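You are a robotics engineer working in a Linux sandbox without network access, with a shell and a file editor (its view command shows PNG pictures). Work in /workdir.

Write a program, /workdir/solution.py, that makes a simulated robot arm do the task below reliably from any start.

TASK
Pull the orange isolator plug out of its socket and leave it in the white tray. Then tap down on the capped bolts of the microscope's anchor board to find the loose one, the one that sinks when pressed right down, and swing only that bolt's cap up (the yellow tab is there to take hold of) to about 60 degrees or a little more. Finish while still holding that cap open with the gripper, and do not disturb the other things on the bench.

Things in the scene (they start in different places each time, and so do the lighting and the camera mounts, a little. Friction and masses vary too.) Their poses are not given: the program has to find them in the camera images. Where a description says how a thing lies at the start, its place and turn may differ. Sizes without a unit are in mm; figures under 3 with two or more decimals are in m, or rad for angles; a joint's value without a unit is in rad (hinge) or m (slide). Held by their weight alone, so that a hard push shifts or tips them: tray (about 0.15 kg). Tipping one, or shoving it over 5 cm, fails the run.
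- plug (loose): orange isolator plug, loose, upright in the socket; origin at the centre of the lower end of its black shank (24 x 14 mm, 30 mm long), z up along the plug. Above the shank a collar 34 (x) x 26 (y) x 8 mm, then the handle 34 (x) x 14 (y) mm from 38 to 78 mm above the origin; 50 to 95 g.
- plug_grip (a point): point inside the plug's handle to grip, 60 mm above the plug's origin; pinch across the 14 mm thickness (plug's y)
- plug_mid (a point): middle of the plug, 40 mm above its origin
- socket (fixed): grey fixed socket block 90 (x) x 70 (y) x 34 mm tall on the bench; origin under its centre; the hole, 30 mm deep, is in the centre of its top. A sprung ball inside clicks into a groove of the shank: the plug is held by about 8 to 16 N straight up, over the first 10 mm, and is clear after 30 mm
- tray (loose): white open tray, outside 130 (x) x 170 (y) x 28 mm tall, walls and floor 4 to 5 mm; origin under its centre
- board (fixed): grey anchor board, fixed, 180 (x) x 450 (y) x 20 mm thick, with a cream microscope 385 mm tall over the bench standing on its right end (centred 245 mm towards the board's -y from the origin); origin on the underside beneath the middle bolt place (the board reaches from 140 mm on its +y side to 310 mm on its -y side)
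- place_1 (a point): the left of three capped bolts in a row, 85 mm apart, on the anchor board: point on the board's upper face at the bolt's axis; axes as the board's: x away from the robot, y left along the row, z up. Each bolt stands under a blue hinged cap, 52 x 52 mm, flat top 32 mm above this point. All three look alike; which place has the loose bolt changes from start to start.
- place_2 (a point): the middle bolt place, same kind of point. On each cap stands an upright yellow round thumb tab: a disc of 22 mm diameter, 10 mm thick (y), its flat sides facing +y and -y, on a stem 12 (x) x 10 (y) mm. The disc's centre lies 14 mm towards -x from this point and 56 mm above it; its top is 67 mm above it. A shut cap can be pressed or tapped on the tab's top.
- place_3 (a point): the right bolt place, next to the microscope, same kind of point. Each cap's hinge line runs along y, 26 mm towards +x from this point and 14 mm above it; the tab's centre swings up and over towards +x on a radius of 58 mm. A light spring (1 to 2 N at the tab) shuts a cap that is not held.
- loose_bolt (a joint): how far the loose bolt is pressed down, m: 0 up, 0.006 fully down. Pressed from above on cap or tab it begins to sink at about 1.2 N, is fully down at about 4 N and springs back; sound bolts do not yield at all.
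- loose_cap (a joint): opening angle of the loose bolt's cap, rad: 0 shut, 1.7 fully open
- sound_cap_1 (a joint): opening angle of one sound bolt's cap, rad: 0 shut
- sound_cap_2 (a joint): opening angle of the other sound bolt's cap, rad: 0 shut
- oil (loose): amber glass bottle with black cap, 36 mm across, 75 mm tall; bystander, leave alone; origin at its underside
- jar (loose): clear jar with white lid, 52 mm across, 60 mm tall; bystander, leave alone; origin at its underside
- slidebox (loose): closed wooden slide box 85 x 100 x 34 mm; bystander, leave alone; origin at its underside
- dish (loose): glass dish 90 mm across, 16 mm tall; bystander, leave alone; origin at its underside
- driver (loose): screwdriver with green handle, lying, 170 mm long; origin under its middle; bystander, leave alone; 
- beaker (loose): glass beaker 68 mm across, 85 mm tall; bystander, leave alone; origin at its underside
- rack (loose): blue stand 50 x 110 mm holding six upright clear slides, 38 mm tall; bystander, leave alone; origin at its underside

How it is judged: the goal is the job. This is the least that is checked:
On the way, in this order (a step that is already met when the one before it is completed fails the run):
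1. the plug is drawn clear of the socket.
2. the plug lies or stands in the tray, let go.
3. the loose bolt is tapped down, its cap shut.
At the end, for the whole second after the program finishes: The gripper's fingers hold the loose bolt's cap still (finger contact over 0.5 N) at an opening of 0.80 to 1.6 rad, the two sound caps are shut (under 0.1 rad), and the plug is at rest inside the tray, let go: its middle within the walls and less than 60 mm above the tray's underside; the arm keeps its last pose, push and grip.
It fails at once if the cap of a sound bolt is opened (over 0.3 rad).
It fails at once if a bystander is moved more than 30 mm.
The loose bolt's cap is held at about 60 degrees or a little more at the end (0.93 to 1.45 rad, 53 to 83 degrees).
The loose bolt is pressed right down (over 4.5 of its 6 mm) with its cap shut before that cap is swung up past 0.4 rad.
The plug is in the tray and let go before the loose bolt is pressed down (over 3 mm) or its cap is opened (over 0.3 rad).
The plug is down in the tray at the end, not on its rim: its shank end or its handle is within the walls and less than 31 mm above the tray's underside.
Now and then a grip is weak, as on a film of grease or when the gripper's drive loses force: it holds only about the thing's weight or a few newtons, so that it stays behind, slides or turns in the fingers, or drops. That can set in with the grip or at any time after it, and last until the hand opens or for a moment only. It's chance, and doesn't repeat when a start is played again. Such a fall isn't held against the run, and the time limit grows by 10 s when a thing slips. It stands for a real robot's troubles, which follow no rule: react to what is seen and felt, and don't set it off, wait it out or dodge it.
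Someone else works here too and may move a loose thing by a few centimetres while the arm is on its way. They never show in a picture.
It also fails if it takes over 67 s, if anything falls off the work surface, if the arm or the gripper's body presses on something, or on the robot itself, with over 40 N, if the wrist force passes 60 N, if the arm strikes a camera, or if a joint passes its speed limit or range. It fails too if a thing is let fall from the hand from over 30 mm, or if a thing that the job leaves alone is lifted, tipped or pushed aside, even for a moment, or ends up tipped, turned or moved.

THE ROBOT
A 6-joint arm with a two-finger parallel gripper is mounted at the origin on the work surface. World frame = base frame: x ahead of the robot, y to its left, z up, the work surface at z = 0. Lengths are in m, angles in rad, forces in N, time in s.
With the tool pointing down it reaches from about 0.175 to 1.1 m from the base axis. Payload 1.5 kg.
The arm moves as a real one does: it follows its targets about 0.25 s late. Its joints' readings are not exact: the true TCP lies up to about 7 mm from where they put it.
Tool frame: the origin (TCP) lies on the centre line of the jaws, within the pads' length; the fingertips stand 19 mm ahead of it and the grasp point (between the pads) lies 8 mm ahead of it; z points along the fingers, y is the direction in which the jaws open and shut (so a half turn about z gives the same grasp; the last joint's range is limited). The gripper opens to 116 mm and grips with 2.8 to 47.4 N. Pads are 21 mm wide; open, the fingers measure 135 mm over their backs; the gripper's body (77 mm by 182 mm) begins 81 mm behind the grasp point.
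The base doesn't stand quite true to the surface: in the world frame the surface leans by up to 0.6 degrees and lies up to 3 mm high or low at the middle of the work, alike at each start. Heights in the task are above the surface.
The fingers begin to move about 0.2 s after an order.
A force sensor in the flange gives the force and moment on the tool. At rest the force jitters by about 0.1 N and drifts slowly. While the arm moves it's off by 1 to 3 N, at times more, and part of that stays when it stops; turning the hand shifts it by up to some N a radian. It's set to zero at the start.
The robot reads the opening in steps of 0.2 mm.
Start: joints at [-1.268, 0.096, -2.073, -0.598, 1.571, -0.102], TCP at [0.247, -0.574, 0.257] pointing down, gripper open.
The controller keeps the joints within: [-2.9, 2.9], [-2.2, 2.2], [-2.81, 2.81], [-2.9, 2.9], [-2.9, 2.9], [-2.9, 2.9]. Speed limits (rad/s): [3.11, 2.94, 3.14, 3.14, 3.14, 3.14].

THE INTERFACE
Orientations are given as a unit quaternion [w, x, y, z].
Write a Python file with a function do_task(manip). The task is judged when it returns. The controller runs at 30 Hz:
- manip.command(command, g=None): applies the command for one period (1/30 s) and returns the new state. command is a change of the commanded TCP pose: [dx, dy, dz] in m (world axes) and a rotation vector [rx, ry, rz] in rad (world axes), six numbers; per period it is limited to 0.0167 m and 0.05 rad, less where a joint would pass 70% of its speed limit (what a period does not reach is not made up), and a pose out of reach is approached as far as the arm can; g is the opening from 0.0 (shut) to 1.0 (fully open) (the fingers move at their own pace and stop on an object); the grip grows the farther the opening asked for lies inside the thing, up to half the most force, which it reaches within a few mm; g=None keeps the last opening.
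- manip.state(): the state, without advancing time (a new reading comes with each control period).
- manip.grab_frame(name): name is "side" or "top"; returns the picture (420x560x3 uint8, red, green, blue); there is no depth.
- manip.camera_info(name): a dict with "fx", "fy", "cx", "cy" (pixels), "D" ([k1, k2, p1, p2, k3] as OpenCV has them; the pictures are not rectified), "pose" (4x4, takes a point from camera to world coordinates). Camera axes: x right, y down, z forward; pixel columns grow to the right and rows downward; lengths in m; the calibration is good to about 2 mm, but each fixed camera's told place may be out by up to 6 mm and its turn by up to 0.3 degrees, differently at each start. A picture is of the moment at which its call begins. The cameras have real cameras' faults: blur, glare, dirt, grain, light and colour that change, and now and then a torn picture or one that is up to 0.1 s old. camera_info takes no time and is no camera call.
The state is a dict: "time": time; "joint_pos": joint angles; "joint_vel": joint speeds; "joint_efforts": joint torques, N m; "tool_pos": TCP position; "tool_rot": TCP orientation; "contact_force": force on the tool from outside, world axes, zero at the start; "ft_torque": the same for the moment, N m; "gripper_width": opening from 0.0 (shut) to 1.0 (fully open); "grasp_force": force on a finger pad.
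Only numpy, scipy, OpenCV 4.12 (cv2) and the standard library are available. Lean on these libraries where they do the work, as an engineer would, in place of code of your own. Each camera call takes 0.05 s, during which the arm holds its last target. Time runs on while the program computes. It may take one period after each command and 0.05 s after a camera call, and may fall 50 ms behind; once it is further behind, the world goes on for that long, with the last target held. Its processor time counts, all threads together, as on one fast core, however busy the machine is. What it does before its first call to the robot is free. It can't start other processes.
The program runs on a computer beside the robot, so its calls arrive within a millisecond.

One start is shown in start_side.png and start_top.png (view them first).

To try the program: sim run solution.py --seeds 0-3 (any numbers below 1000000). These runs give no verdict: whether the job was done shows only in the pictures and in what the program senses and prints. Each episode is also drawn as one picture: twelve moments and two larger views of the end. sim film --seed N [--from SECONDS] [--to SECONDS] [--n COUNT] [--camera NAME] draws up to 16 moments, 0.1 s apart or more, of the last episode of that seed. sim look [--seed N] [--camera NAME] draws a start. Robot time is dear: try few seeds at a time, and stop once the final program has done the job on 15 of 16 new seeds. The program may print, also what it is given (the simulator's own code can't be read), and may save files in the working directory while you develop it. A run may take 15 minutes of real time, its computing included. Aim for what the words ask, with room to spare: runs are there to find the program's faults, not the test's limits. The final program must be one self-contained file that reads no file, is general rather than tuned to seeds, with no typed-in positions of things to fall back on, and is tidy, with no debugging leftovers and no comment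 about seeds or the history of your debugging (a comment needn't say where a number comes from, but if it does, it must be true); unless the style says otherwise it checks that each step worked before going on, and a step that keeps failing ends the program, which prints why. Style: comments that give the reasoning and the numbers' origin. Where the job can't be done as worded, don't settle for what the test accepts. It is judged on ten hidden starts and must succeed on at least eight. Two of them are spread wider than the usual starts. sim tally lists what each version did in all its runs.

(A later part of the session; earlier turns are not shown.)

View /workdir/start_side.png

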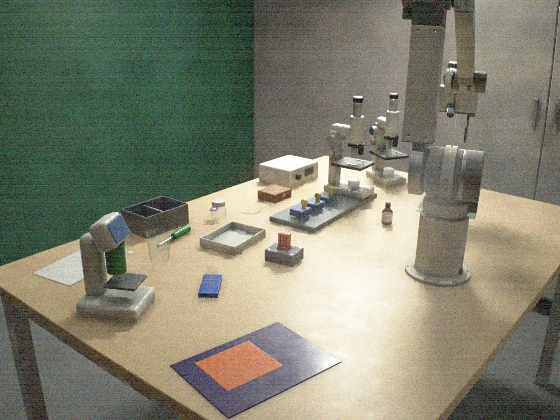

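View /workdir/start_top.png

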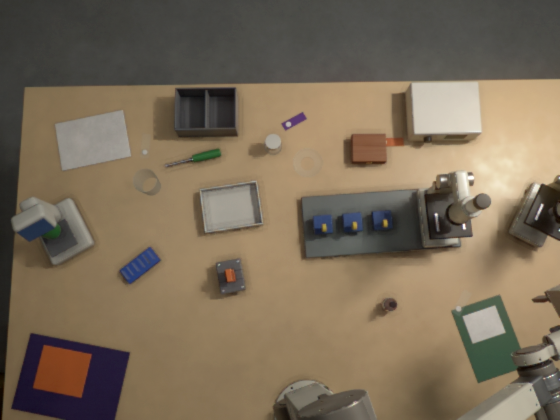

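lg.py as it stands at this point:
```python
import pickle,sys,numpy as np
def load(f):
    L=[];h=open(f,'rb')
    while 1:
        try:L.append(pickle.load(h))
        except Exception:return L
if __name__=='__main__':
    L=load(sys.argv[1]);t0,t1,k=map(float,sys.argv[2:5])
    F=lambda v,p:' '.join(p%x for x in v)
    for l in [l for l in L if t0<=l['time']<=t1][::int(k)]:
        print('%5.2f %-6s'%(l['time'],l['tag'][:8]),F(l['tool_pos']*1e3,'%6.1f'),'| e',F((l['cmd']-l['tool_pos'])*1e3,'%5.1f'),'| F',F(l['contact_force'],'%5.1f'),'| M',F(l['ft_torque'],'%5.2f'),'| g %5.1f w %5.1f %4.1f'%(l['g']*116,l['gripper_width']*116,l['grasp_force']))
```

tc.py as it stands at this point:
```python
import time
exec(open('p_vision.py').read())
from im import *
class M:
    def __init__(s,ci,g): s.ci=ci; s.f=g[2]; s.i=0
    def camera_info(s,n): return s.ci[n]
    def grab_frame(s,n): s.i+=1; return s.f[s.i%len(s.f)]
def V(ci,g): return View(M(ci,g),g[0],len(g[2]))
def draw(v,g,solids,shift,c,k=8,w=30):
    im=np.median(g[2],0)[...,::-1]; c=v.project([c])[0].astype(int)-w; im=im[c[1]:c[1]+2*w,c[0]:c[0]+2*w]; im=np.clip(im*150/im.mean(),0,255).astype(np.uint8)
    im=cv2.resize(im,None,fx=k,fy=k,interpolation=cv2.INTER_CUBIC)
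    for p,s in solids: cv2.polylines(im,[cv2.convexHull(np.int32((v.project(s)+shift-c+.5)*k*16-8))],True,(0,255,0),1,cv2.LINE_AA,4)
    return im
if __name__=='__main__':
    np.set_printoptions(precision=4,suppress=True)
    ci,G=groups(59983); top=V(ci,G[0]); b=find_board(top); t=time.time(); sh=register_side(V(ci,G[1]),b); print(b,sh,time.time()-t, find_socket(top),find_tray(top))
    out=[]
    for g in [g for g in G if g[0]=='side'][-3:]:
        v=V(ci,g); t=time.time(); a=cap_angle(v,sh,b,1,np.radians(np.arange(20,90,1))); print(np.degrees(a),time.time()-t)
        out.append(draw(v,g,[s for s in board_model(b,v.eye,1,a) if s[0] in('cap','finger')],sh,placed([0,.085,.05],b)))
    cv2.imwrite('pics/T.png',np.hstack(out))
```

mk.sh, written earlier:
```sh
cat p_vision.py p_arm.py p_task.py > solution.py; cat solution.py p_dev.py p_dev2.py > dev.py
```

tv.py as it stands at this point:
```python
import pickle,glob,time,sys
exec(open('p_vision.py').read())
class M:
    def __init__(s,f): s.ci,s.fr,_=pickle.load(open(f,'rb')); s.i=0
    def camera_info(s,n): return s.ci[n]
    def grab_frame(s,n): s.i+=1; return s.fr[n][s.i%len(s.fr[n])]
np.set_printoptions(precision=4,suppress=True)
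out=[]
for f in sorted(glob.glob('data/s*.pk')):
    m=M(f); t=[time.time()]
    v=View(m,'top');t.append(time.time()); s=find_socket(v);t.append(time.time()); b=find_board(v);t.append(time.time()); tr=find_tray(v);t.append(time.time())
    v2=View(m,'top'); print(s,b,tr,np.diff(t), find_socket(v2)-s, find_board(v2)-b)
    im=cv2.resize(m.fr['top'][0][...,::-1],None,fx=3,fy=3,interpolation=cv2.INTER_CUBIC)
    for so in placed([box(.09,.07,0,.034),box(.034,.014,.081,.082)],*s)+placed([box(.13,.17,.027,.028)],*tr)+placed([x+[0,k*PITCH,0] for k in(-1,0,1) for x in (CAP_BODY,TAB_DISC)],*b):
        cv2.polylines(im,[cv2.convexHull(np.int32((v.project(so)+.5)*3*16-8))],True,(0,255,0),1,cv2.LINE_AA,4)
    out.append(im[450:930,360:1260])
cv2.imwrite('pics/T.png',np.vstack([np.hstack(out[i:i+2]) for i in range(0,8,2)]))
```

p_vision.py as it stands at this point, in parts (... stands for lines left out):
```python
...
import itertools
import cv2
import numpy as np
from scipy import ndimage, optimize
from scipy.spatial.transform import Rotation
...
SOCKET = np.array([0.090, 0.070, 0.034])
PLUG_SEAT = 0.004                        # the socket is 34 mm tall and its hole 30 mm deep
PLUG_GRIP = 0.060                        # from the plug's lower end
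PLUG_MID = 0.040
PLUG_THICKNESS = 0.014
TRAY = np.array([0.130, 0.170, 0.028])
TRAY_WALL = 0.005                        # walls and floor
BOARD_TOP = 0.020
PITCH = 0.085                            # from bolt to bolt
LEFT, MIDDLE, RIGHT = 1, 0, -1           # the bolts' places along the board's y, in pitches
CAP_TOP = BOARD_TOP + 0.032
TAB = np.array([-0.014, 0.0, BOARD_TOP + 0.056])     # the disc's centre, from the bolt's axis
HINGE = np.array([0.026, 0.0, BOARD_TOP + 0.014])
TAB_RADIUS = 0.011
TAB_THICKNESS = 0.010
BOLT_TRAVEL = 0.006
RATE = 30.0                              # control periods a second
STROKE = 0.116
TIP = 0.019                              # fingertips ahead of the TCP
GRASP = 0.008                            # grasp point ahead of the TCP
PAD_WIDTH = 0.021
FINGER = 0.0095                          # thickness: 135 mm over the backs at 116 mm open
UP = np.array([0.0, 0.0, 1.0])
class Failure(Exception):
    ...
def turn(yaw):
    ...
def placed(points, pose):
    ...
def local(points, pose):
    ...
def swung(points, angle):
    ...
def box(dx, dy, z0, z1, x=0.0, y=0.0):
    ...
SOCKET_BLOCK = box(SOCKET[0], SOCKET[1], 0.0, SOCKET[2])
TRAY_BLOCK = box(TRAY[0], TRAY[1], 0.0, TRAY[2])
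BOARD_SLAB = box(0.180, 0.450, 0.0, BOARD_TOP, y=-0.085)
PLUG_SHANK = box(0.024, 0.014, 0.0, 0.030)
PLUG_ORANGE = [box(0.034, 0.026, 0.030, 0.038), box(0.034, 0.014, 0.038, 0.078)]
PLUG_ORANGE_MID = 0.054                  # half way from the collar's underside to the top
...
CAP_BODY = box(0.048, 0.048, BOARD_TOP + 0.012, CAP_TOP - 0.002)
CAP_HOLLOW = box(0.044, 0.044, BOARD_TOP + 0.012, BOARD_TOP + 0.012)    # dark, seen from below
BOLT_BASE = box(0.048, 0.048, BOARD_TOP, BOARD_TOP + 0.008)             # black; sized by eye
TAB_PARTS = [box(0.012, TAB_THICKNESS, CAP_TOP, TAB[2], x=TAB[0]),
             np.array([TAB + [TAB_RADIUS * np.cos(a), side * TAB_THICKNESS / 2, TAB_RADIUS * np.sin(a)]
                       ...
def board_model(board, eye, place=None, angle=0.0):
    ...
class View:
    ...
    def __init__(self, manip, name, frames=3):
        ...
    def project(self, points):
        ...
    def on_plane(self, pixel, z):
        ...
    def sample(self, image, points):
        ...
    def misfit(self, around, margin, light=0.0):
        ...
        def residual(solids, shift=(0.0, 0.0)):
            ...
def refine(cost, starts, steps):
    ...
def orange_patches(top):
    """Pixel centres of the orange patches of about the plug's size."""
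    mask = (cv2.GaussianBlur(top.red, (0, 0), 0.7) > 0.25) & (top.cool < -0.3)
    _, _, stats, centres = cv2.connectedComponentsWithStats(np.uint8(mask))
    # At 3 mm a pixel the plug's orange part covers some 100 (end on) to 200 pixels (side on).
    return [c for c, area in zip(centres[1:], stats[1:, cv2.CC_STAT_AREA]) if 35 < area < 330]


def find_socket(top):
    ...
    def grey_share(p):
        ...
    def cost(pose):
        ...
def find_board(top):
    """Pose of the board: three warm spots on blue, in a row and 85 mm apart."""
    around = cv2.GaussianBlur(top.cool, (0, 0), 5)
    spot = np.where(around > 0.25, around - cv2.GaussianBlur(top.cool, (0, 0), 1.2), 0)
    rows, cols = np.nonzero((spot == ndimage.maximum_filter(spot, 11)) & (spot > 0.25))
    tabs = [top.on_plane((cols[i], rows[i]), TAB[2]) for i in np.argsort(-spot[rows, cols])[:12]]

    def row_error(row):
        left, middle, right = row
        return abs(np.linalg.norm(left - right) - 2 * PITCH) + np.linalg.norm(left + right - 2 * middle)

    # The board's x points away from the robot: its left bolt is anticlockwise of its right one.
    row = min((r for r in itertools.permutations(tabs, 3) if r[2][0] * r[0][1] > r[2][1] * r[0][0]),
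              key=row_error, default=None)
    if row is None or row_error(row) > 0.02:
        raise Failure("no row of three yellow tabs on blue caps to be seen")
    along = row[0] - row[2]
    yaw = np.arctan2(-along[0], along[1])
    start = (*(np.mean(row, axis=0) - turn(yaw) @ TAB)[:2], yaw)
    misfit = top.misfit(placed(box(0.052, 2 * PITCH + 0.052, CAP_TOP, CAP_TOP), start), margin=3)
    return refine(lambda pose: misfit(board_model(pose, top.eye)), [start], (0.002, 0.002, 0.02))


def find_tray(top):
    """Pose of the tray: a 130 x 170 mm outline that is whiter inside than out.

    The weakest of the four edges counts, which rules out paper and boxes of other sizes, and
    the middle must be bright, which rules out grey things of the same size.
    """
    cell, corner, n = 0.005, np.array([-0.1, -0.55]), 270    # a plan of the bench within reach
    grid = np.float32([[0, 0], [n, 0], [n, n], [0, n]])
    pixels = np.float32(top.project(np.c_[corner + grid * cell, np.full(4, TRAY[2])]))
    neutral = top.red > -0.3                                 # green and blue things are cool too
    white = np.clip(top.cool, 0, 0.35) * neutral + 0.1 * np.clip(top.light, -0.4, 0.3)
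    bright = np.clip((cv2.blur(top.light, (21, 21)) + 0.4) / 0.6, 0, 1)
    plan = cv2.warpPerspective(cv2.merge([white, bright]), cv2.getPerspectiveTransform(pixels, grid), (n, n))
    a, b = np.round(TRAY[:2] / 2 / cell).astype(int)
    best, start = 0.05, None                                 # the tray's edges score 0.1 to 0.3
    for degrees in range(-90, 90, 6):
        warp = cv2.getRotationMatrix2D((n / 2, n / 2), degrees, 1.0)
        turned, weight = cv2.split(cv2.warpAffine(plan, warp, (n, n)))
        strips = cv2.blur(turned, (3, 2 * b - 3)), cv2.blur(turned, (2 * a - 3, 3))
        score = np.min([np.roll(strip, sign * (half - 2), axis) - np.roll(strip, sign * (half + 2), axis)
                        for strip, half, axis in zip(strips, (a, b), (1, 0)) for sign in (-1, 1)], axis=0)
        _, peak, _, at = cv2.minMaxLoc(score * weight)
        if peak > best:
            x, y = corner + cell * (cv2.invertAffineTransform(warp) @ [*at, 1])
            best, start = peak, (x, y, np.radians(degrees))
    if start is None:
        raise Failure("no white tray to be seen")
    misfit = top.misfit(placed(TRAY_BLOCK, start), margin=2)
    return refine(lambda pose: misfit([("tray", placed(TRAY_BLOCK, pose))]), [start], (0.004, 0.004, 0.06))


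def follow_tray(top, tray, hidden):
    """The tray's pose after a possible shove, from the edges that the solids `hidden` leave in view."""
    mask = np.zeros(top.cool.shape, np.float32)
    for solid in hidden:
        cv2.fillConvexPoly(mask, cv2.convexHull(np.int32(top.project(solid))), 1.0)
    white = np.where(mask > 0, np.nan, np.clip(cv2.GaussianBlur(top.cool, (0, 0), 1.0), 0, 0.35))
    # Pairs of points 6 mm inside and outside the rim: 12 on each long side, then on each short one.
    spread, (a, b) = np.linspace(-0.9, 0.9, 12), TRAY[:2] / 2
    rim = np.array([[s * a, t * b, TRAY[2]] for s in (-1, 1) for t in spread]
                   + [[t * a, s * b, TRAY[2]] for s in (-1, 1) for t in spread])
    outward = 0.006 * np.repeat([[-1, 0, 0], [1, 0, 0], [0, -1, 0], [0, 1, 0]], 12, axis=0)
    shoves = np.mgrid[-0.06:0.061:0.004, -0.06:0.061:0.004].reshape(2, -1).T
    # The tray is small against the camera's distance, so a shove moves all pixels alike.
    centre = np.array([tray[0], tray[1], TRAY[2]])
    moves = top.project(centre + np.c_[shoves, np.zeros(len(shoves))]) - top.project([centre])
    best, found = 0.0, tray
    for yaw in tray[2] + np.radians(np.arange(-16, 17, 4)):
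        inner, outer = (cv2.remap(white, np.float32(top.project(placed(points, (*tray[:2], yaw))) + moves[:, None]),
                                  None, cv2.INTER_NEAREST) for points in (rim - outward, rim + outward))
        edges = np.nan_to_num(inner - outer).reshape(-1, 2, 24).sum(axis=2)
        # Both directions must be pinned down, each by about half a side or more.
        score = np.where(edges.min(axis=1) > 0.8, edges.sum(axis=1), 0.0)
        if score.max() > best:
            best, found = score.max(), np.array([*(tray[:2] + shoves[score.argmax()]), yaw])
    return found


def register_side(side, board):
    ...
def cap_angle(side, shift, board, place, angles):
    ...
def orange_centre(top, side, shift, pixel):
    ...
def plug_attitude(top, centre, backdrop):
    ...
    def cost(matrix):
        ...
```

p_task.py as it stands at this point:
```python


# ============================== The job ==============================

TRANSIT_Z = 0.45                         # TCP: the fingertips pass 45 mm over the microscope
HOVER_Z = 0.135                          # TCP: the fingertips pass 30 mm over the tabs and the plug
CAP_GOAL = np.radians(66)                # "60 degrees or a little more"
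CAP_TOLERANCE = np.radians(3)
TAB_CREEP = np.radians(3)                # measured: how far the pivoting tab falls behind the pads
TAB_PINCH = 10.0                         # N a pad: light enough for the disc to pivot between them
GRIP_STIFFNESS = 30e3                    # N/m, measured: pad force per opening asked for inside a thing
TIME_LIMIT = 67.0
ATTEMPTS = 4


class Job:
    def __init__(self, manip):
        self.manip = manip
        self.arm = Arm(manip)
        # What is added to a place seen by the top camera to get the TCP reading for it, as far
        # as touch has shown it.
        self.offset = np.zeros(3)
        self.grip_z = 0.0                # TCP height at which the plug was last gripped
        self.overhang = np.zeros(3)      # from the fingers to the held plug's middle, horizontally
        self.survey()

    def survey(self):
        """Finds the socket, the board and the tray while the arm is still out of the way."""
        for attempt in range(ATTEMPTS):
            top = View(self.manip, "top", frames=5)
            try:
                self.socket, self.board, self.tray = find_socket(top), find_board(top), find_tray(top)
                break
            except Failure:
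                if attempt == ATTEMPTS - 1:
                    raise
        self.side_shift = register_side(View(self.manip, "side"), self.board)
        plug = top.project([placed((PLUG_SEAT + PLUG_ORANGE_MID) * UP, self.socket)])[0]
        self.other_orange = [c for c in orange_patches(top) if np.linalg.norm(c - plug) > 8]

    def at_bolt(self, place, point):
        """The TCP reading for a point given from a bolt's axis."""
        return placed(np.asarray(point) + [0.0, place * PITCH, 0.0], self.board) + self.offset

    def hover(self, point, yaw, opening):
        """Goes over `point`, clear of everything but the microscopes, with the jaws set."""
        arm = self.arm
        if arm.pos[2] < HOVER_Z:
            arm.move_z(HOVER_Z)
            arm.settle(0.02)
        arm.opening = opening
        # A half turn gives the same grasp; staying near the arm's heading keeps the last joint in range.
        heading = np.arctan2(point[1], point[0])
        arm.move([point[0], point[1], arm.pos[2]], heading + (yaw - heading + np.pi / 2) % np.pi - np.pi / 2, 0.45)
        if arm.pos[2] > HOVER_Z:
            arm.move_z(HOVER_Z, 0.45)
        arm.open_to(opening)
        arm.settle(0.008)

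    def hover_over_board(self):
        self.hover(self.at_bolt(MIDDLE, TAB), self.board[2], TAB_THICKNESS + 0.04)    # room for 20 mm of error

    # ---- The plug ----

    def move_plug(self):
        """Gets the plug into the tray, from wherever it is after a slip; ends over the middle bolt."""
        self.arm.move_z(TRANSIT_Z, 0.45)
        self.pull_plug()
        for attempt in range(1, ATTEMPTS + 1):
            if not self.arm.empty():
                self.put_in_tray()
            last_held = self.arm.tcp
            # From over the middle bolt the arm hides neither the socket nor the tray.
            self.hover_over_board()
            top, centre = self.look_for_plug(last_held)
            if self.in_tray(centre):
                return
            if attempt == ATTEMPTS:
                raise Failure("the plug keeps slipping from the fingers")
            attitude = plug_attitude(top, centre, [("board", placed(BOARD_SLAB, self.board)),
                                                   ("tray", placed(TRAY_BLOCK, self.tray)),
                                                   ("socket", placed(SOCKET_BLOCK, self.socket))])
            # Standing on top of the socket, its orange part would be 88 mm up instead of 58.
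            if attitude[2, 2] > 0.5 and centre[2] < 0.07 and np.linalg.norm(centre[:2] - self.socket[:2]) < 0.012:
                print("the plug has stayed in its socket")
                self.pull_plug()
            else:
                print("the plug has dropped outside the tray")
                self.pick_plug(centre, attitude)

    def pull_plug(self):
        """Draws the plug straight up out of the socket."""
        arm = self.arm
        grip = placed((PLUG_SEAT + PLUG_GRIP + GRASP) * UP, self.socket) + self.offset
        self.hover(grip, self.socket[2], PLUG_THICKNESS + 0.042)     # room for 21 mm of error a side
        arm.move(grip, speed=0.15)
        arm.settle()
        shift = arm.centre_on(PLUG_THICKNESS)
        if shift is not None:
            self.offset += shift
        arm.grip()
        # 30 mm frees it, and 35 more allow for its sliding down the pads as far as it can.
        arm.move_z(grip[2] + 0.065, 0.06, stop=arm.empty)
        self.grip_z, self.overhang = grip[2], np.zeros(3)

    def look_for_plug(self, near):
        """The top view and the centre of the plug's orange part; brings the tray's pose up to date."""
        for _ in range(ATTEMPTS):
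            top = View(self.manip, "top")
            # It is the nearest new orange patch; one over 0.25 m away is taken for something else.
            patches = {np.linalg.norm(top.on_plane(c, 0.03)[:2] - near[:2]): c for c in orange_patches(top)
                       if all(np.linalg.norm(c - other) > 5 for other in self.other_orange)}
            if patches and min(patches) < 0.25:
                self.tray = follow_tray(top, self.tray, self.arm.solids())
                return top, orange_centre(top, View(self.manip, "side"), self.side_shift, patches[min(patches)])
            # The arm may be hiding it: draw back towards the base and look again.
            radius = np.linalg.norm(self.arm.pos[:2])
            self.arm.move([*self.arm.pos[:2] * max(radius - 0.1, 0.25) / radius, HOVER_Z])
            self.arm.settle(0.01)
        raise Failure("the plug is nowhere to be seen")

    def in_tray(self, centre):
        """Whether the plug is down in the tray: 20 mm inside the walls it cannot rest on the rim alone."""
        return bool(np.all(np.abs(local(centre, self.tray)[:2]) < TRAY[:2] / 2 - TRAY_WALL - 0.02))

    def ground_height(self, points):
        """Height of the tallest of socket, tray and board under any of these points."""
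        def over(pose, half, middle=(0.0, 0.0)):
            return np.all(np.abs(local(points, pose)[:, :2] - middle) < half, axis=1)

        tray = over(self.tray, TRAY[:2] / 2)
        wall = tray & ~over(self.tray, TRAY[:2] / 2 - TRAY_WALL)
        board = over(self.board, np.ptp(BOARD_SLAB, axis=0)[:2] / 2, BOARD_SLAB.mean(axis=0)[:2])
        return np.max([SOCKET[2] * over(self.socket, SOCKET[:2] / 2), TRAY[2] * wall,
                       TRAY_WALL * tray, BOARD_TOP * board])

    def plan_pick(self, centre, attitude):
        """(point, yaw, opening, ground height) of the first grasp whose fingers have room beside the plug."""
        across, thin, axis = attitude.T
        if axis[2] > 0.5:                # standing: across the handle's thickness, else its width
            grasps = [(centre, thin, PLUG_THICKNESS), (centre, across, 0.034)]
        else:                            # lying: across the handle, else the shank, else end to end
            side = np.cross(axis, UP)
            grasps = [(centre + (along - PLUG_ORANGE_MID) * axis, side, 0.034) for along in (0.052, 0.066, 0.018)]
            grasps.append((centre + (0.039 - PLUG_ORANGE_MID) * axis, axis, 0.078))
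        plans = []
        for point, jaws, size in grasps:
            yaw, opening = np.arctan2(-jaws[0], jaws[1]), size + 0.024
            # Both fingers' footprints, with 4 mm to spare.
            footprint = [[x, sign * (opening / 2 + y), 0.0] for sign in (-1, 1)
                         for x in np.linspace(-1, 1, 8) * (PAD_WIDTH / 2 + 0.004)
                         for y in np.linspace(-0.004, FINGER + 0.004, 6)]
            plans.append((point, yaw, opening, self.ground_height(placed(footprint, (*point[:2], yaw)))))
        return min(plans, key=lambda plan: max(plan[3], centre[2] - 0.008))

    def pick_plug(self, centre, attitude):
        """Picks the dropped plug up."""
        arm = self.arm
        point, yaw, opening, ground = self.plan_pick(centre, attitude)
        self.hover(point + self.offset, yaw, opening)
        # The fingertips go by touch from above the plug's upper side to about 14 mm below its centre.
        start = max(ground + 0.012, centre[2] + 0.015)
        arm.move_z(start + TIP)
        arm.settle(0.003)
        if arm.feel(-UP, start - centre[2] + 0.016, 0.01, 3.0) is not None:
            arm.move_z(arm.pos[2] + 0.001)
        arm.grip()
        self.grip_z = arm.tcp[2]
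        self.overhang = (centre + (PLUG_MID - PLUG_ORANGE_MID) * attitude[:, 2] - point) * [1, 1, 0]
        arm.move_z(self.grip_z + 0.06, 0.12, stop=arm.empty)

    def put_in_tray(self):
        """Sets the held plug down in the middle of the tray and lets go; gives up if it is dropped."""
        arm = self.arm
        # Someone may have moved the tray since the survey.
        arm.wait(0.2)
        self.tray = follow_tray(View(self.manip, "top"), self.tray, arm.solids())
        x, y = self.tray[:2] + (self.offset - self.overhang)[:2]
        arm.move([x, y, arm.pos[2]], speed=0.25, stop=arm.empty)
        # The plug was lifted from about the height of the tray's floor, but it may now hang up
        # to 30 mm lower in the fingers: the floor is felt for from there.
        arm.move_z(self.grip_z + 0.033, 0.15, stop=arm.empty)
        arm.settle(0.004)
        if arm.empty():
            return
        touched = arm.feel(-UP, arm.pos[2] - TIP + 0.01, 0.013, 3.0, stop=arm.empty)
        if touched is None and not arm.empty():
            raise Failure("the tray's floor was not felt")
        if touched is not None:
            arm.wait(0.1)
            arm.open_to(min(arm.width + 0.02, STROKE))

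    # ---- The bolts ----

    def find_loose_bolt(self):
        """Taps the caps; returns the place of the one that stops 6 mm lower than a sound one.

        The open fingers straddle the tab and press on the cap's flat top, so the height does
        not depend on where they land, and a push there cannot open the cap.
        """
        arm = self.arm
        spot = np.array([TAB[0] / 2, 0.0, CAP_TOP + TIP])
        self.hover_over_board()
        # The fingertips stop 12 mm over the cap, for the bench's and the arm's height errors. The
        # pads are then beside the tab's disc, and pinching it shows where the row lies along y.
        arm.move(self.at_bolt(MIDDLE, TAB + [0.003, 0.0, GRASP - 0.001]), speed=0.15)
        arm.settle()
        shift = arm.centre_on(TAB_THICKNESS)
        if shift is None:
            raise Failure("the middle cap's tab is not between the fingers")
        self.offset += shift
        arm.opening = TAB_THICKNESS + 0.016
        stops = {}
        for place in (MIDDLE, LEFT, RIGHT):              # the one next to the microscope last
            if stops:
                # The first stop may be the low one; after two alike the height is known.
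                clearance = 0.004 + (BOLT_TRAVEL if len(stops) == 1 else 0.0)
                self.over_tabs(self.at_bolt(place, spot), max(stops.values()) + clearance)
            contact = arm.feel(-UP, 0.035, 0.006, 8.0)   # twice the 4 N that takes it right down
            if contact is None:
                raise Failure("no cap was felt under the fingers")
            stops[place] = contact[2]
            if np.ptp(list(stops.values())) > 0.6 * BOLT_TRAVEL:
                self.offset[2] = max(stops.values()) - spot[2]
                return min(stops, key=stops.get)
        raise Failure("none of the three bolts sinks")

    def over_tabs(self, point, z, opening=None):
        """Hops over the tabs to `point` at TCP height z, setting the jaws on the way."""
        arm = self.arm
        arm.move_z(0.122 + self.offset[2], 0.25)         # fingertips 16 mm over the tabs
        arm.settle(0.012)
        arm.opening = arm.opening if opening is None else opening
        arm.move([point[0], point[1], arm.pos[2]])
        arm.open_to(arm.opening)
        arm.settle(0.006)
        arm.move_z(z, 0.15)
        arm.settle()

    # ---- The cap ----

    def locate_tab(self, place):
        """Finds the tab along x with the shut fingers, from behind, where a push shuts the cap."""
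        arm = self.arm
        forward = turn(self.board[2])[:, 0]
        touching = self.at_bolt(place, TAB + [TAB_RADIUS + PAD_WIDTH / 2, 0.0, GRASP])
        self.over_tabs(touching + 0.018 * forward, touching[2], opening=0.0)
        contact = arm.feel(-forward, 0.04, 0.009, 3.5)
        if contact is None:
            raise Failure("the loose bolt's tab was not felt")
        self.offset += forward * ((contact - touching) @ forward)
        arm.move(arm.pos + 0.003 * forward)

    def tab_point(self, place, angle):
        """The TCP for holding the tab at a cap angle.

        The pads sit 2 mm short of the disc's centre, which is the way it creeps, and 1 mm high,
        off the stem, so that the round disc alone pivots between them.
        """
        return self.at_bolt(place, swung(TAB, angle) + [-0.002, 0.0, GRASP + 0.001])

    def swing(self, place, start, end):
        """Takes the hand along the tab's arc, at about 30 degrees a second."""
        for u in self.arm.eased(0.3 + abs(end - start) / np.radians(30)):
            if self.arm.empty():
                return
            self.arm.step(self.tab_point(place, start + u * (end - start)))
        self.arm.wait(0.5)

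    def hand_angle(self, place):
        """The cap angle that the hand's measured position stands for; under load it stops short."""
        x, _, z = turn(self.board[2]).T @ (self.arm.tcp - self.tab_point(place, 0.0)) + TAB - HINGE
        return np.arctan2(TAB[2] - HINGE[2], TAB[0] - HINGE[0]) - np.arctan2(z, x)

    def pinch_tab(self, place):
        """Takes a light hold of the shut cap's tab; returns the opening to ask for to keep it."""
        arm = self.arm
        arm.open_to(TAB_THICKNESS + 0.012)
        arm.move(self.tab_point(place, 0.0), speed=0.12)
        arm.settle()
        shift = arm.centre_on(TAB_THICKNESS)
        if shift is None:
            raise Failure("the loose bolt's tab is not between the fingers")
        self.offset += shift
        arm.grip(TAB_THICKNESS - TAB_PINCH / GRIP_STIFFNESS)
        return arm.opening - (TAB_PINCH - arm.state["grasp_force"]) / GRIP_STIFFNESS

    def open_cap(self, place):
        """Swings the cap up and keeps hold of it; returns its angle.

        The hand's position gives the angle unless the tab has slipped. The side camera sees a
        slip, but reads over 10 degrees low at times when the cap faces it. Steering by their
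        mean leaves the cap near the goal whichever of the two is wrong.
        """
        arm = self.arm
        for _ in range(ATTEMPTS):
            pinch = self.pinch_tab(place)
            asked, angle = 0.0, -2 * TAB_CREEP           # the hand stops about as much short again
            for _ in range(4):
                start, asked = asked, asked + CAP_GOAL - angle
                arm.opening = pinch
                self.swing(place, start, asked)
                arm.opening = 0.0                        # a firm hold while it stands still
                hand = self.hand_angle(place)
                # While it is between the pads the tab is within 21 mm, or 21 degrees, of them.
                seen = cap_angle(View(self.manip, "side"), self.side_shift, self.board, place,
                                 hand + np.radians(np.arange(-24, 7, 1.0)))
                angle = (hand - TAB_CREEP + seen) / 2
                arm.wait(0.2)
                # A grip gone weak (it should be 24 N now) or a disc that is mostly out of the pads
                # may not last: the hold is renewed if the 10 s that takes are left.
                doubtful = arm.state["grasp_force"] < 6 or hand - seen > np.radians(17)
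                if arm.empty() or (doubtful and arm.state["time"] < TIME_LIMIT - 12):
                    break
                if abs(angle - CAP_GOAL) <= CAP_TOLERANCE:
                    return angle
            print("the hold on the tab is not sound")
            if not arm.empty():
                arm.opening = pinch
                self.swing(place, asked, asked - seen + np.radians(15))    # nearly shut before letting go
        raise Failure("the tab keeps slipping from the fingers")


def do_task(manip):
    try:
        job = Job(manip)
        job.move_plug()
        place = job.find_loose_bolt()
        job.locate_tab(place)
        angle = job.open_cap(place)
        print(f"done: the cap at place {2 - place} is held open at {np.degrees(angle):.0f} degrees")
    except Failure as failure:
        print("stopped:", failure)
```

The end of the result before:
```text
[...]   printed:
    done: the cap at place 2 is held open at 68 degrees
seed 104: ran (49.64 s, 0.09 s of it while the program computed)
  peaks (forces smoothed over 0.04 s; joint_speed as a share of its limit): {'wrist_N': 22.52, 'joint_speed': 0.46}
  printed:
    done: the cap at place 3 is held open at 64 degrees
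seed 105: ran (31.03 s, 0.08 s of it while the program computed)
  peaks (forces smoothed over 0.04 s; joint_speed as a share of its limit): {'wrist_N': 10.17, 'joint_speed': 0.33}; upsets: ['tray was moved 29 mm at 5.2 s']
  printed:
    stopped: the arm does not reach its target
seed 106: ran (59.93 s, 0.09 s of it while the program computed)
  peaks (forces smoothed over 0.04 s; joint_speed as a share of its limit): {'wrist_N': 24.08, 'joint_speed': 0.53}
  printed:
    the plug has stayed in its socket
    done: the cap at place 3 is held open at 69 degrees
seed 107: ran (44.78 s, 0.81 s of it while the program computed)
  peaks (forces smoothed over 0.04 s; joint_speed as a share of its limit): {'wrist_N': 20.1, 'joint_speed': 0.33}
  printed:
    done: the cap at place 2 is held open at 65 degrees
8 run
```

```bash
cd /workdir; cp pics/film_*_105.png pics/f105.png; sim run dev.py --seeds 105-105 | tee o.txt; id=$(grep ' id ' o.txt | awk '{print $2}'); python3 lg.py logs/$id.log 24 31 4
```

View /workdir/pics/f105.png

```text
seed 105: ran (30.82 s, 0.1 s of it while the program computed)
  peaks (forces smoothed over 0.04 s; joint_speed as a share of its limit): {'wrist_N': 11.6, 'joint_speed': 0.33}; upsets: ['tray was moved 29 mm at 5.2 s']
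  printed:
    id 63825
    0.2 find_socket [0.5128 0.2117 0.1858]
    0.2 find_board [ 0.6317 -0.1542 -0.3588]
    0.3 find_tray [ 0.695   0.2223 -0.046 ]
    0.5 register_side [ 5.1084 -0.6678]
    8.7 centre_on [ 0.0017 -0.0089  0.    ]
    11.2 follow_tray [ 0.715   0.2423 -0.046 ]
    15.8 feel [0.7169 0.2329 0.0743]
    stopped: the arm does not reach its target
seed 105 drawn, picture: /workdir/pics/film_46_105.png
1 run
24.02 move    280.8  -72.0  161.8 | e -47.7  12.7 -33.1 | F  -3.8  -0.5   0.3 | M  0.03 -0.10 -0.14 | g  50.0 w  50.0  0.0
24.15 move    280.6  -72.0  162.1 | e -50.4  13.4 -35.2 | F  -3.9  -0.9   0.2 | M  0.03 -0.12 -0.13 | g  50.0 w  50.0  0.0
24.28 move    280.4  -71.9  162.3 | e -53.3  14.2 -37.6 | F  -3.3  -1.0   0.2 | M  0.02 -0.10 -0.15 | g  50.0 w  50.0  0.0
24.42 move    280.1  -71.8  162.6 | e -56.2  14.9 -40.0 | F  -3.6  -1.3  -0.1 | M  0.01 -0.09 -0.13 | g  50.0 w  50.0  0.0
24.55 move    279.8  -71.7  162.9 | e -59.2  15.7 -42.5 | F  -3.2  -1.2   0.1 | M  0.02 -0.09 -0.14 | g  50.0 w  50.0  0.0
24.68 move    279.5  -71.6  163.2 | e -62.0  16.4 -45.0 | F  -3.5  -1.0   0.0 | M  0.01 -0.11 -0.13 | g  50.0 w  50.0  0.0
24.82 move    279.2  -71.5  163.6 | e -64.8  17.1 -47.4 | F  -3.7  -0.9  -0.2 | M  0.00 -0.10 -0.14 | g  50.0 w  50.0  0.0
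24.95 move    278.9  -71.4  163.9 | e -67.3  17.8 -49.6 | F  -3.5  -1.1  -0.0 | M  0.03 -0.08 -0.14 | g  50.0 w  50.0  0.0
25.08 move    278.6  -71.3  164.2 | e -69.5  18.4 -51.7 | F  -3.2  -0.9  -0.2 | M  0.03 -0.09 -0.14 | g  50.0 w  50.0  0.0
25.22 move    278.3  -71.2  164.5 | e -71.5  18.9 -53.5 | F  -3.8  -1.1  -0.0 | M  0.02 -0.11 -0.14 | g  50.0 w  50.0  0.0
25.35 move    278.1  -71.1  164.8 | e -73.0  19.3 -54.9 | F  -3.9  -1.1  -0.0 | M  0.02 -0.10 -0.15 | g  50.0 w  50.0  0.0
25.48 move    277.9  -71.1  165.0 | e -74.0  19.5 -56.0 | F  -3.9  -0.8  -0.2 | M  0.02 -0.11 -0.14 | g  50.0 w  50.0  0.0
25.62 move    277.7  -71.0  165.2 | e -74.5  19.6 -56.7 | F  -3.7  -1.0  -0.1 | M  0.02 -0.12 -0.13 | g  50.0 w  50.0  0.0
25.75 settle  277.6  -71.0  165.4 | e -74.5  19.6 -56.9 | F  -3.7  -1.0   0.2 | M  0.02 -0.12 -0.14 | g  50.0 w  50.0  0.0
25.88 settle  277.5  -71.0  165.5 | e -74.4  19.6 -57.0 | F  -3.7  -1.0  -0.1 | M  0.02 -0.11 -0.15 | g  50.0 w  50.0  0.0
26.02 settle  277.2  -70.7  165.0 | e -74.1  19.4 -56.5 | F  -3.5  -1.0   0.2 | M  0.02 -0.12 -0.14 | g  50.0 w  50.0  0.0
26.15 settle  277.2  -70.7  165.0 | e -74.0  19.3 -56.4 | F  -3.4  -0.9  -0.1 | M  0.02 -0.11 -0.14 | g  50.0 w  50.0  0.0
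26.28 settle  277.2  -70.7  165.0 | e -74.0  19.3 -56.5 | F  -3.4  -1.0   0.1 | M  0.02 -0.10 -0.15 | g  50.0 w  50.0  0.0
26.42 settle  277.2  -70.7  165.0 | e -74.0  19.3 -56.5 | F  -3.6  -1.3  -0.2 | M  0.01 -0.10 -0.15 | g  50.0 w  50.0  0.0
26.55 settle  277.1  -70.6  165.0 | e -74.0  19.3 -56.4 | F  -3.4  -0.7   0.3 | M  0.03 -0.11 -0.15 | g  50.0 w  50.0  0.0
26.68 settle  276.9  -70.5  164.8 | e -73.8  19.2 -56.3 | F  -3.5  -0.9  -0.0 | M  0.03 -0.10 -0.14 | g  50.0 w  50.0  0.0
26.82 settle  276.9  -70.5  164.8 | e -73.8  19.2 -56.3 | F  -3.5  -0.9  -0.2 | M  0.03 -0.10 -0.12 | g  50.0 w  50.0  0.0
26.95 settle  276.9  -70.5  164.8 | e -73.8  19.2 -56.3 | F  -3.6  -0.8  -0.2 | M  0.03 -0.10 -0.14 | g  50.0 w  50.0  0.0
27.08 settle  276.9  -70.5  164.8 | e -73.8  19.2 -56.3 | F  -3.5  -1.1  -0.1 | M  0.03 -0.10 -0.13 | g  50.0 w  50.0  0.0
27.22 move    276.9  -70.6  164.8 | e -73.8  19.2 -56.3 | F  -3.6  -1.0  -0.1 | M  0.02 -0.11 -0.14 | g  50.0 w  50.0  0.0
27.35 move    276.9  -70.6  164.8 | e -74.3  19.3 -56.7 | F  -3.6  -1.1  -0.2 | M  0.02 -0.10 -0.14 | g  50.0 w  50.0  0.0
27.48 move    276.9  -70.6  164.8 | e -75.4  19.6 -57.7 | F  -3.5  -1.0  -0.2 | M  0.02 -0.10 -0.14 | g  50.0 w  50.0  0.0
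27.62 move    276.9  -70.5  164.8 | e -77.0  20.0 -59.0 | F  -3.2  -1.1   0.1 | M  0.02 -0.10 -0.14 | g  50.0 w  50.0  0.0
27.75 move    276.9  -70.5  164.8 | e -79.0  20.5 -60.7 | F  -3.6  -0.9  -0.0 | M  0.03 -0.10 -0.15 | g  50.0 w  50.0  0.0
27.88 move    277.0  -70.6  165.0 | e -81.4  21.1 -63.0 | F  -3.7  -1.0  -0.1 | M  0.01 -0.11 -0.14 | g  50.0 w  50.0  0.0
28.02 move    277.1  -70.6  165.2 | e -84.1  21.8 -65.4 | F  -3.5  -1.0  -0.1 | M  0.02 -0.11 -0.14 | g  50.0 w  50.0  0.0
28.15 move    277.1  -70.6  165.3 | e -86.9  22.6 -67.9 | F  -3.6  -0.9  -0.4 | M  0.01 -0.12 -0.14 | g  50.0 w  50.0  0.0
28.28 move    277.1  -70.6  165.4 | e -89.9  23.3 -70.5 | F  -3.6  -1.1   0.4 | M  0.01 -0.10 -0.15 | g  50.0 w  50.0  0.0
28.42 move    277.0  -70.6  165.3 | e -92.7  24.0 -73.0 | F  -3.8  -0.9  -0.0 | M  0.02 -0.10 -0.14 | g  50.0 w  50.0  0.0
28.55 move    277.0  -70.6  165.5 | e -95.7  24.7 -75.7 | F  -3.4  -0.9  -0.1 | M  0.03 -0.10 -0.14 | g  50.0 w  50.0  0.0
28.68 move    276.9  -70.7  165.6 | e -98.4  25.6 -78.2 | F  -3.8  -1.2  -0.3 | M  0.03 -0.09 -0.14 | g  50.0 w  50.0  0.0
28.82 move    276.8  -70.7  165.6 | e -100.9  26.2 -80.5 | F  -3.4  -1.0  -0.3 | M  0.02 -0.09 -0.15 | g  50.0 w  50.0  0.0
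28.95 move    276.9  -70.7  165.8 | e -103.3  26.9 -82.6 | F  -3.6  -1.1  -0.1 | M  0.04 -0.09 -0.14 | g  50.0 w  50.0  0.0
29.08 move    276.8  -70.7  165.8 | e -105.2  27.3 -84.4 | F  -3.9  -0.8  -0.2 | M  0.01 -0.10 -0.14 | g  50.0 w  50.0  0.0
29.22 move    276.8  -70.7  165.9 | e -106.8  27.7 -85.8 | F  -3.7  -0.9   0.1 | M  0.02 -0.10 -0.15 | g  50.0 w  50.0  0.0
29.35 move    276.8  -70.7  166.0 | e -107.9  28.0 -86.8 | F  -3.7  -1.2  -0.0 | M  0.02 -0.09 -0.14 | g  50.0 w  50.0  0.0
29.48 move    276.8  -70.7  166.1 | e -108.4  28.1 -87.3 | F  -3.6  -0.9  -0.0 | M  0.02 -0.09 -0.16 | g  50.0 w  50.0  0.0
```

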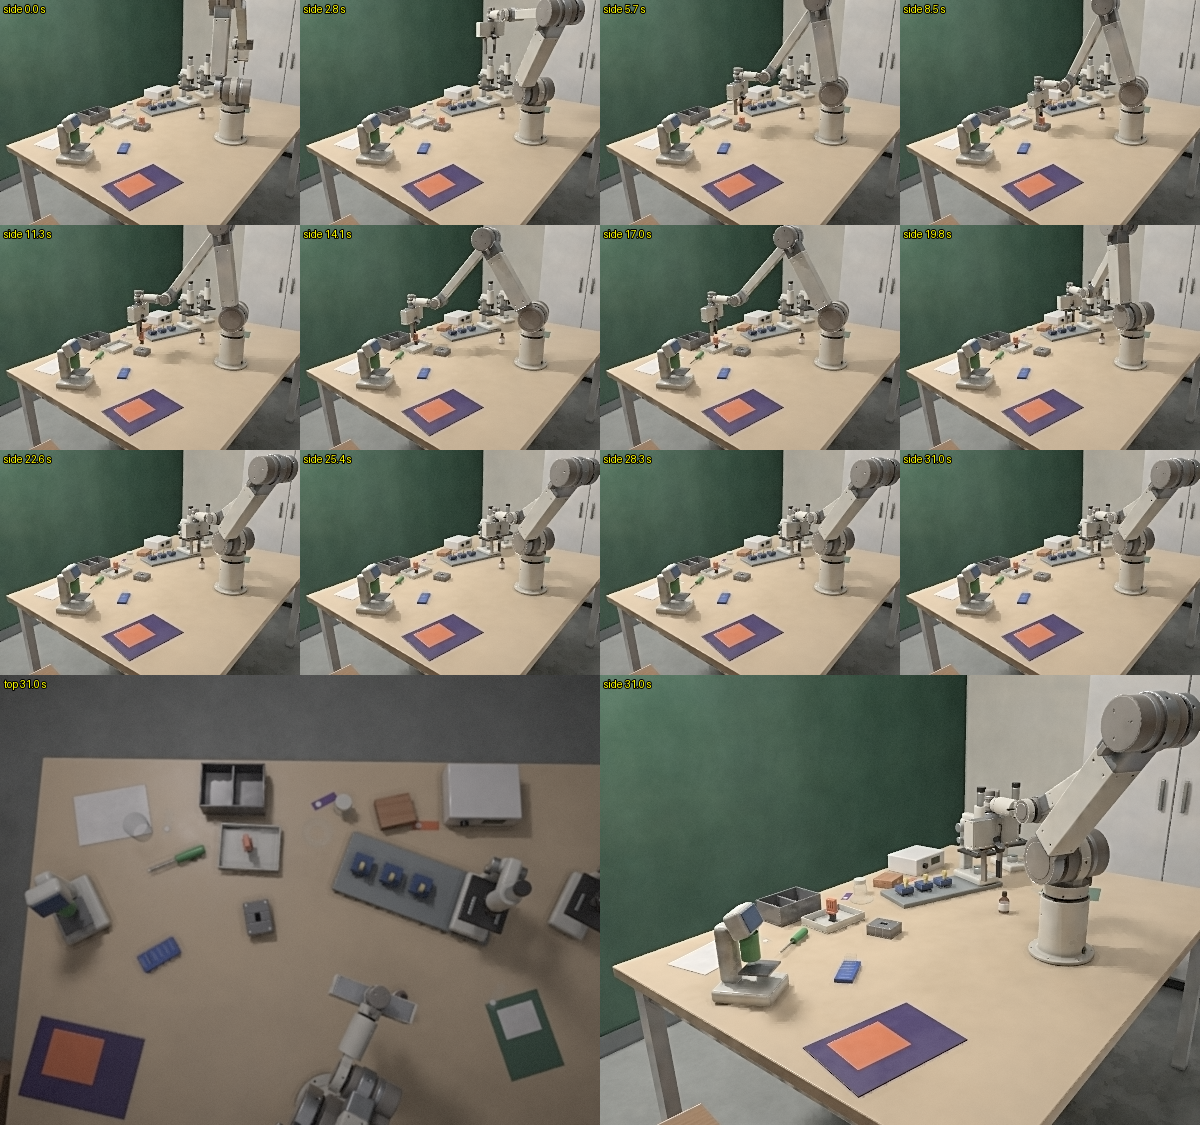

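```bash
cd /workdir; cat > to.py <<'E'
from tc import *
import glob,os
np.set_printoptions(precision=2,suppress=True)
out=[]
for f in sorted(glob.glob('logs/[0-9]*.img')):
    id=os.path.basename(f)[:-4]; ci,G=groups(id); T=[g for g in G if g[0]=='top']
    if len(T)<3: continue
    t0=V(ci,T[0]); so=find_socket(t0); t=V(ci,T[-1]); tr=follow_tray(t,find_tray(t0),[]); r=[]
    for v,c in ((t0,so),(t,tr)):
        u=v.project([[*c[:2],.058]])[0].astype(int); w=np.s_[u[1]-12:u[1]+12,u[0]-12:u[0]+12]; red=cv2.GaussianBlur(v.red,(0,0),.7)[w]
        r+=['max red %.2f min cool %.2f n %d'%(red.max(),v.cool[w].min(),((red>.25)&(v.cool[w]<-.3)).sum())]
    print(id,r)
    if id=='63825': out=[draw(t0,T[0],[],0,[*so[:2],0],5,60),draw(t,T[-1],[],0,[*tr[:2],0],5,60)]
cv2.imwrite('pics/T.png',np.hstack(out))
E
python3 to.py
```

View /workdir/pics/T.png

```text
57733 ['max red 0.55 min cool -0.91 n 128', 'max red 0.61 min cool -1.07 n 96']
57781 ['max red 0.53 min cool -0.80 n 115', 'max red 0.48 min cool -0.68 n 85']
59857 ['max red 0.39 min cool -0.52 n 86', 'max red 0.40 min cool -0.51 n 146']
59983 ['max red 0.37 min cool -0.61 n 78', 'max red 0.41 min cool -0.73 n 85']
60963 ['max red 0.55 min cool -1.14 n 109', 'max red 0.54 min cool -1.29 n 84']
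61537 ['max red 0.52 min cool -0.82 n 113', 'max red 0.45 min cool -0.73 n 80']
62369 ['max red 0.70 min cool -1.27 n 107', 'max red 0.49 min cool -0.77 n 83']
63825 ['max red 0.48 min cool -0.64 n 100', 'max red 0.33 min cool -0.38 n 18']
64925 ['max red 0.66 min cool -1.22 n 113', 'max red 0.61 min cool -1.16 n 110']
65438 ['max red 0.44 min cool -0.70 n 117', 'max red 0.48 min cool -0.96 n 140']
66029 ['max red 0.62 min cool -0.86 n 114', 'max red 0.49 min cool -0.73 n 79']
67463 ['max red 0.49 min cool -0.73 n 107', 'max red 0.46 min cool -0.69 n 90']
67800 ['max red 0.59 min cool -1.65 n 109', 'max red 0.62 min cool -0.99 n 77']
69016 ['max red 0.52 min cool -0.85 n 103', 'max red 0.51 min cool -0.80 n 88']
69500 ['max red 0.62 min cool -1.17 n 113', 'max red 0.45 min cool -0.65 n 83']
69603 ['max red 1.02 min cool -1.37 n 118', 'max red 0.63 min cool -1.24 n 84']
69865 ['max red 0.45 min cool -0.82 n 117', 'max red 0.45 min cool -0.82 n 74']
```

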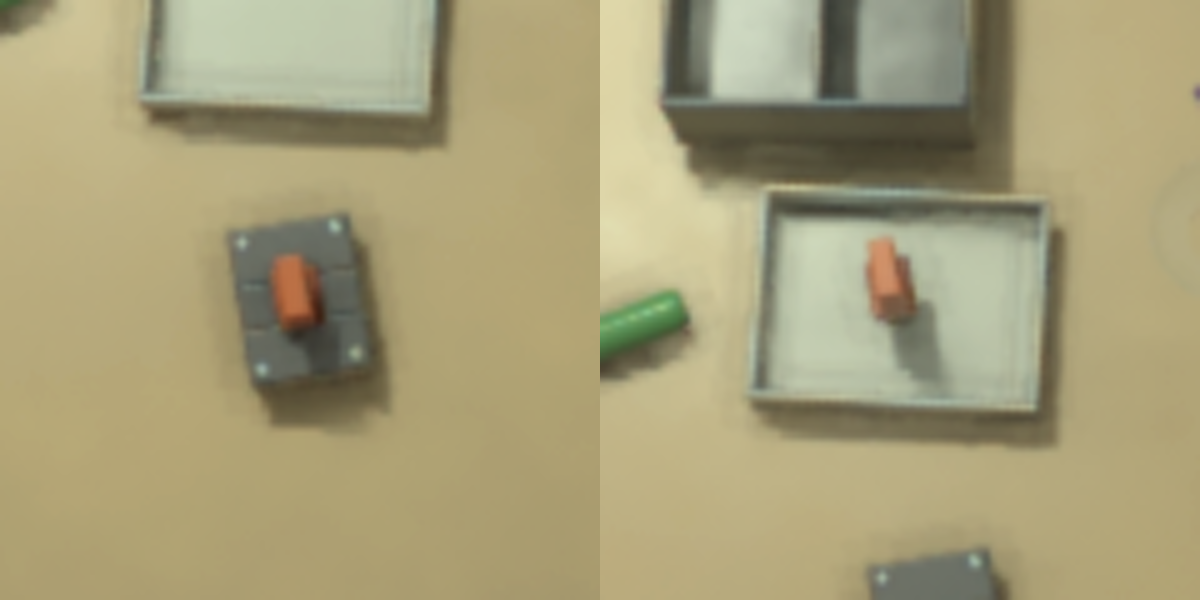

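```bash
cd /workdir; python3 - <<'E'
def rep(f,*P):
    s=open(f).read()
    for a,b in P:
        assert s.count(a)==1,a
        s=s.replace(a,b)
    open(f,'w').write(s)
rep('p_vision.py',("""    mask = (cv2.GaussianBlur(top.red, (0, 0), 0.7) > 0.25) & (top.cool < -0.3)
""","""    red, cool = (cv2.GaussianBlur(image, (0, 0), 0.7) for image in (top.red, top.cool))
    # Glare can halve the plug's redness, so a patch is cut out at a share of its own peak.
    mask = red > np.maximum(0.45 * cv2.dilate(red, np.ones((15, 15))), 0.1)
    mask &= (cool < 0) & (red > -0.25 * cool)                # neither purple nor yellow
"""),("if 35 < area < 330","if 45 < area < 330"),
("np.where(around > 0.25,","np.where(around > 0.15,"),("(spot > 0.25)","(spot > 0.15)"))
rep('p_task.py',("max(radius - 0.1, 0.25) / radius","max(radius - 0.1, 0.36) / radius"),
("draw back towards the base and look again.","draw back, no nearer the base than it reaches this low."))
E
sh mk.sh
cat > ta.py <<'E'
import tc
from tc import *
import glob,os,pickle
np.set_printoptions(precision=3,suppress=True)
src=open('p_vision.py').read()
ft=src[src.index('def find_tray'):src.index('def follow_tray')].replace('def find_tray','def ft').replace("        _, peak, _, at","        sw=score*weight\n        for r,cc in zip(*np.nonzero((sw==ndimage.maximum_filter(sw,15))&(sw>.01))): R.append((sw[r,cc],*(corner + cell * (cv2.invertAffineTransform(warp) @ [cc,r, 1]))))\n        _, peak, _, at")
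exec(ft)
for f in sorted(glob.glob('data/s*.pk'))+sorted(glob.glob('logs/[0-9]*.img')):
    if f[0]=='d': ci,fr,_=pickle.load(open(f,'rb')); T=[['top',0,fr['top'][:5]]]
    else: ci,G=groups(os.path.basename(f)[:-4]); T=[g for g in G if g[0]=='top']
    t0=V(ci,T[0]); so=find_socket(t0); b=find_board(t0); R=[]; tr=ft(t0); R=np.array(sorted(R)[::-1]); o=R[np.linalg.norm(R[:,1:]-tr[:2],axis=1)>.06][0]
    P=orange_patches(t0); seat=t0.project([placed(.058*UP,so)])[0]; oth=[c for c in P if np.linalg.norm(c-seat)>8]
    s='%s so %s b %s tray %.2f / %s others %s'%(f[5:10],so,b,R[0][0],o,[t0.on_plane(c,0)[:2].round(2).tolist() for c in oth])
    if len(T)>2:
        t=V(ci,T[-1]); s+=' NEW %s'%[(t.on_plane(c,.05)[:2]-follow_tray(t,tr,[])[:2]).round(3).tolist() for c in orange_patches(t) if all(np.linalg.norm(c-q)>5 for q in oth)]
    print(s)
E
python3 ta.py
```

```text
s0_82 so [ 0.529  0.167 -0.385] b [ 0.488 -0.083  0.218] tray 0.19 / [0.062 0.79  0.621] others []
s1_17 so [ 0.479  0.349 -0.181] b [ 0.495 -0.141 -0.375] tray 0.24 / [0.06  0.796 0.634] others [[0.77, -0.26], [0.11, 0.87]]
s2_17 so [ 0.386  0.188 -0.402] b [ 0.439 -0.162 -0.449] tray 0.12 / [ 0.068  0.874 -0.399] others [[0.91, 0.36], [0.81, 0.33], [0.78, -0.29], [0.02, 0.85]]
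s3_17 so [ 0.534  0.218 -0.109] b [ 0.454 -0.189 -0.297] tray 0.23 / [ 0.074  0.89  -0.391] others []
s4_17 so [0.585 0.2   0.147] b [ 0.521 -0.02  -0.394] tray 0.23 / [0.073 0.782 0.615] others [[0.77, -0.28], [0.06, 0.85], [0.01, 0.08], [0.01, -0.43]]
s5_47 so [0.388 0.326 0.015] b [ 0.609 -0.072 -0.317] tray 0.24 / [0.056 0.786 0.618] others [[0.78, -0.27]]
s6_48 so [0.339 0.315 0.107] b [ 0.532 -0.119 -0.159] tray 0.26 / [0.048 0.786 0.618] others [[0.78, -0.28]]
s7_49 so [ 0.528  0.208 -0.267] b [ 0.632 -0.125 -0.135] tray 0.23 / [0.077 0.788 0.618] others [[0.78, -0.28]]
57733 so [0.585 0.2   0.147] b [ 0.521 -0.02  -0.394] tray 0.23 / [0.073 0.782 0.615] others [[0.77, -0.28], [0.06, 0.85], [0.01, 0.08], [0.01, -0.43]] NEW [[0.001, 0.002], [-0.147, -0.618], [-0.245, -0.645], [-0.452, -0.62], [-0.527, -0.301], [-0.607, -0.252]]
57781 so [ 0.362  0.205 -0.109] b [ 0.528 -0.202  0.149] tray 0.24 / [ 0.066  0.851 -0.416] others [[0.78, -0.27]] NEW [[0.002, 0.002], [-0.437, 0.539], [-0.509, 0.537]]
58164 so [ 0.437  0.283 -0.248] b [ 0.466 -0.172  0.183] tray 0.22 / [ 0.081  0.875 -0.395] others [[0.78, -0.28], [0.04, 0.85]]
59857 so [ 0.454  0.165 -0.224] b [ 0.441 -0.201 -0.376] tray 0.16 / [ 0.066  0.211 -0.508] others [[0.77, -0.29]] NEW [[-0.008, -0.005]]
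59983 so [ 0.529  0.167 -0.379] b [ 0.488 -0.083  0.218] tray 0.19 / [0.062 0.79  0.621] others [] NEW [[0.004, 0.009]]
60963 so [0.339 0.315 0.107] b [ 0.532 -0.119 -0.159] tray 0.26 / [0.048 0.786 0.618] others [[0.78, -0.28]] NEW [[0.244, -0.416], [0.003, 0.001]]
61537 so [ 0.479  0.349 -0.181] b [ 0.495 -0.141 -0.375] tray 0.24 / [0.06  0.796 0.634] others [[0.77, -0.26], [0.11, 0.87]] NEW [[0.003, 0.0], [-0.492, -0.034]]
62369 so [0.448 0.28  0.272] b [ 0.517 -0.114 -0.134] tray 0.26 / [ 0.049  0.875 -0.399] others [[0.78, -0.27]] NEW [[-0.004, -0.0]]
63825 so [0.513 0.212 0.184] b [ 0.632 -0.154 -0.359] tray 0.12 / [ 0.076  0.887 -0.39 ] others [[0.79, -0.27]] NEW [[0.002, 0.006]]
64070 so [ 0.386  0.188 -0.403] b [ 0.438 -0.162 -0.447] tray 0.12 / [ 0.068  0.874 -0.399] others [[0.91, 0.35], [0.81, 0.33], [0.78, -0.29], [0.02, 0.85]]
64925 so [ 0.424  0.196 -0.371] b [ 0.595 -0.125 -0.016] tray 0.15 / [ 0.102  0.867 -0.416] others [[0.94, 0.21], [0.81, 0.21], [0.76, -0.14], [0.78, -0.28], [0.78, -0.36], [0.77, -0.5], [0.69, 0.08], [0.65, -0.51], [0.6, -0.71], [0.61, -0.76], [0.57, -0.41], [0.54, -0.44], [0.5, -0.07], [0.0, -0.65]] NEW [[0.001, 0.0], [-0.079, -0.038]]
65438 so [0.472 0.32  0.131] b [ 0.579  0.046 -0.078] tray 0.28 / [ 0.063  0.863 -0.407] others [[0.78, -0.28]] NEW [[0.03, 0.01]]
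66029 so [0.388 0.326 0.015] b [ 0.609 -0.072 -0.317] tray 0.24 / [0.056 0.786 0.618] others [[0.78, -0.27]] NEW [[0.003, 0.0]]
67463 so [0.427 0.191 0.129] b [ 0.53  -0.087  0.367] tray 0.19 / [0.079 0.804 0.618] others [[0.79, -0.28], [0.69, -0.33], [0.07, 0.85]] NEW [[0.003, 0.0]]
67800 so [ 0.534  0.218 -0.128] b [ 0.454 -0.189 -0.299] tray 0.24 / [ 0.073  0.887 -0.39 ] others [] NEW [[0.159, -0.613], [0.002, 0.007]]
69016 so [0.437 0.234 0.329] b [ 0.469 -0.063  0.325] tray 0.27 / [0.068 0.783 0.62 ] others [[0.77, -0.27], [0.08, 0.86]] NEW [[0.005, 0.002]]
69500 so [ 0.34   0.265 -0.064] b [ 0.592 -0.042 -0.477] tray 0.27 / [ 0.075  0.893 -0.398] others [] NEW [[0.003, 0.001], [-0.231, -0.44]]
69603 so [0.373 0.315 0.124] b [ 0.577 -0.009  0.255] tray 0.19 / [0.065 0.788 0.632] others [] NEW [[0.003, 0.002]]
69865 so [ 0.346  0.234 -0.013] b [ 0.572 -0.159 -0.336] tray 0.27 / [ 0.072  0.859 -0.41 ] others [[0.78, -0.29]] NEW [[0.004, -0.001]]
```

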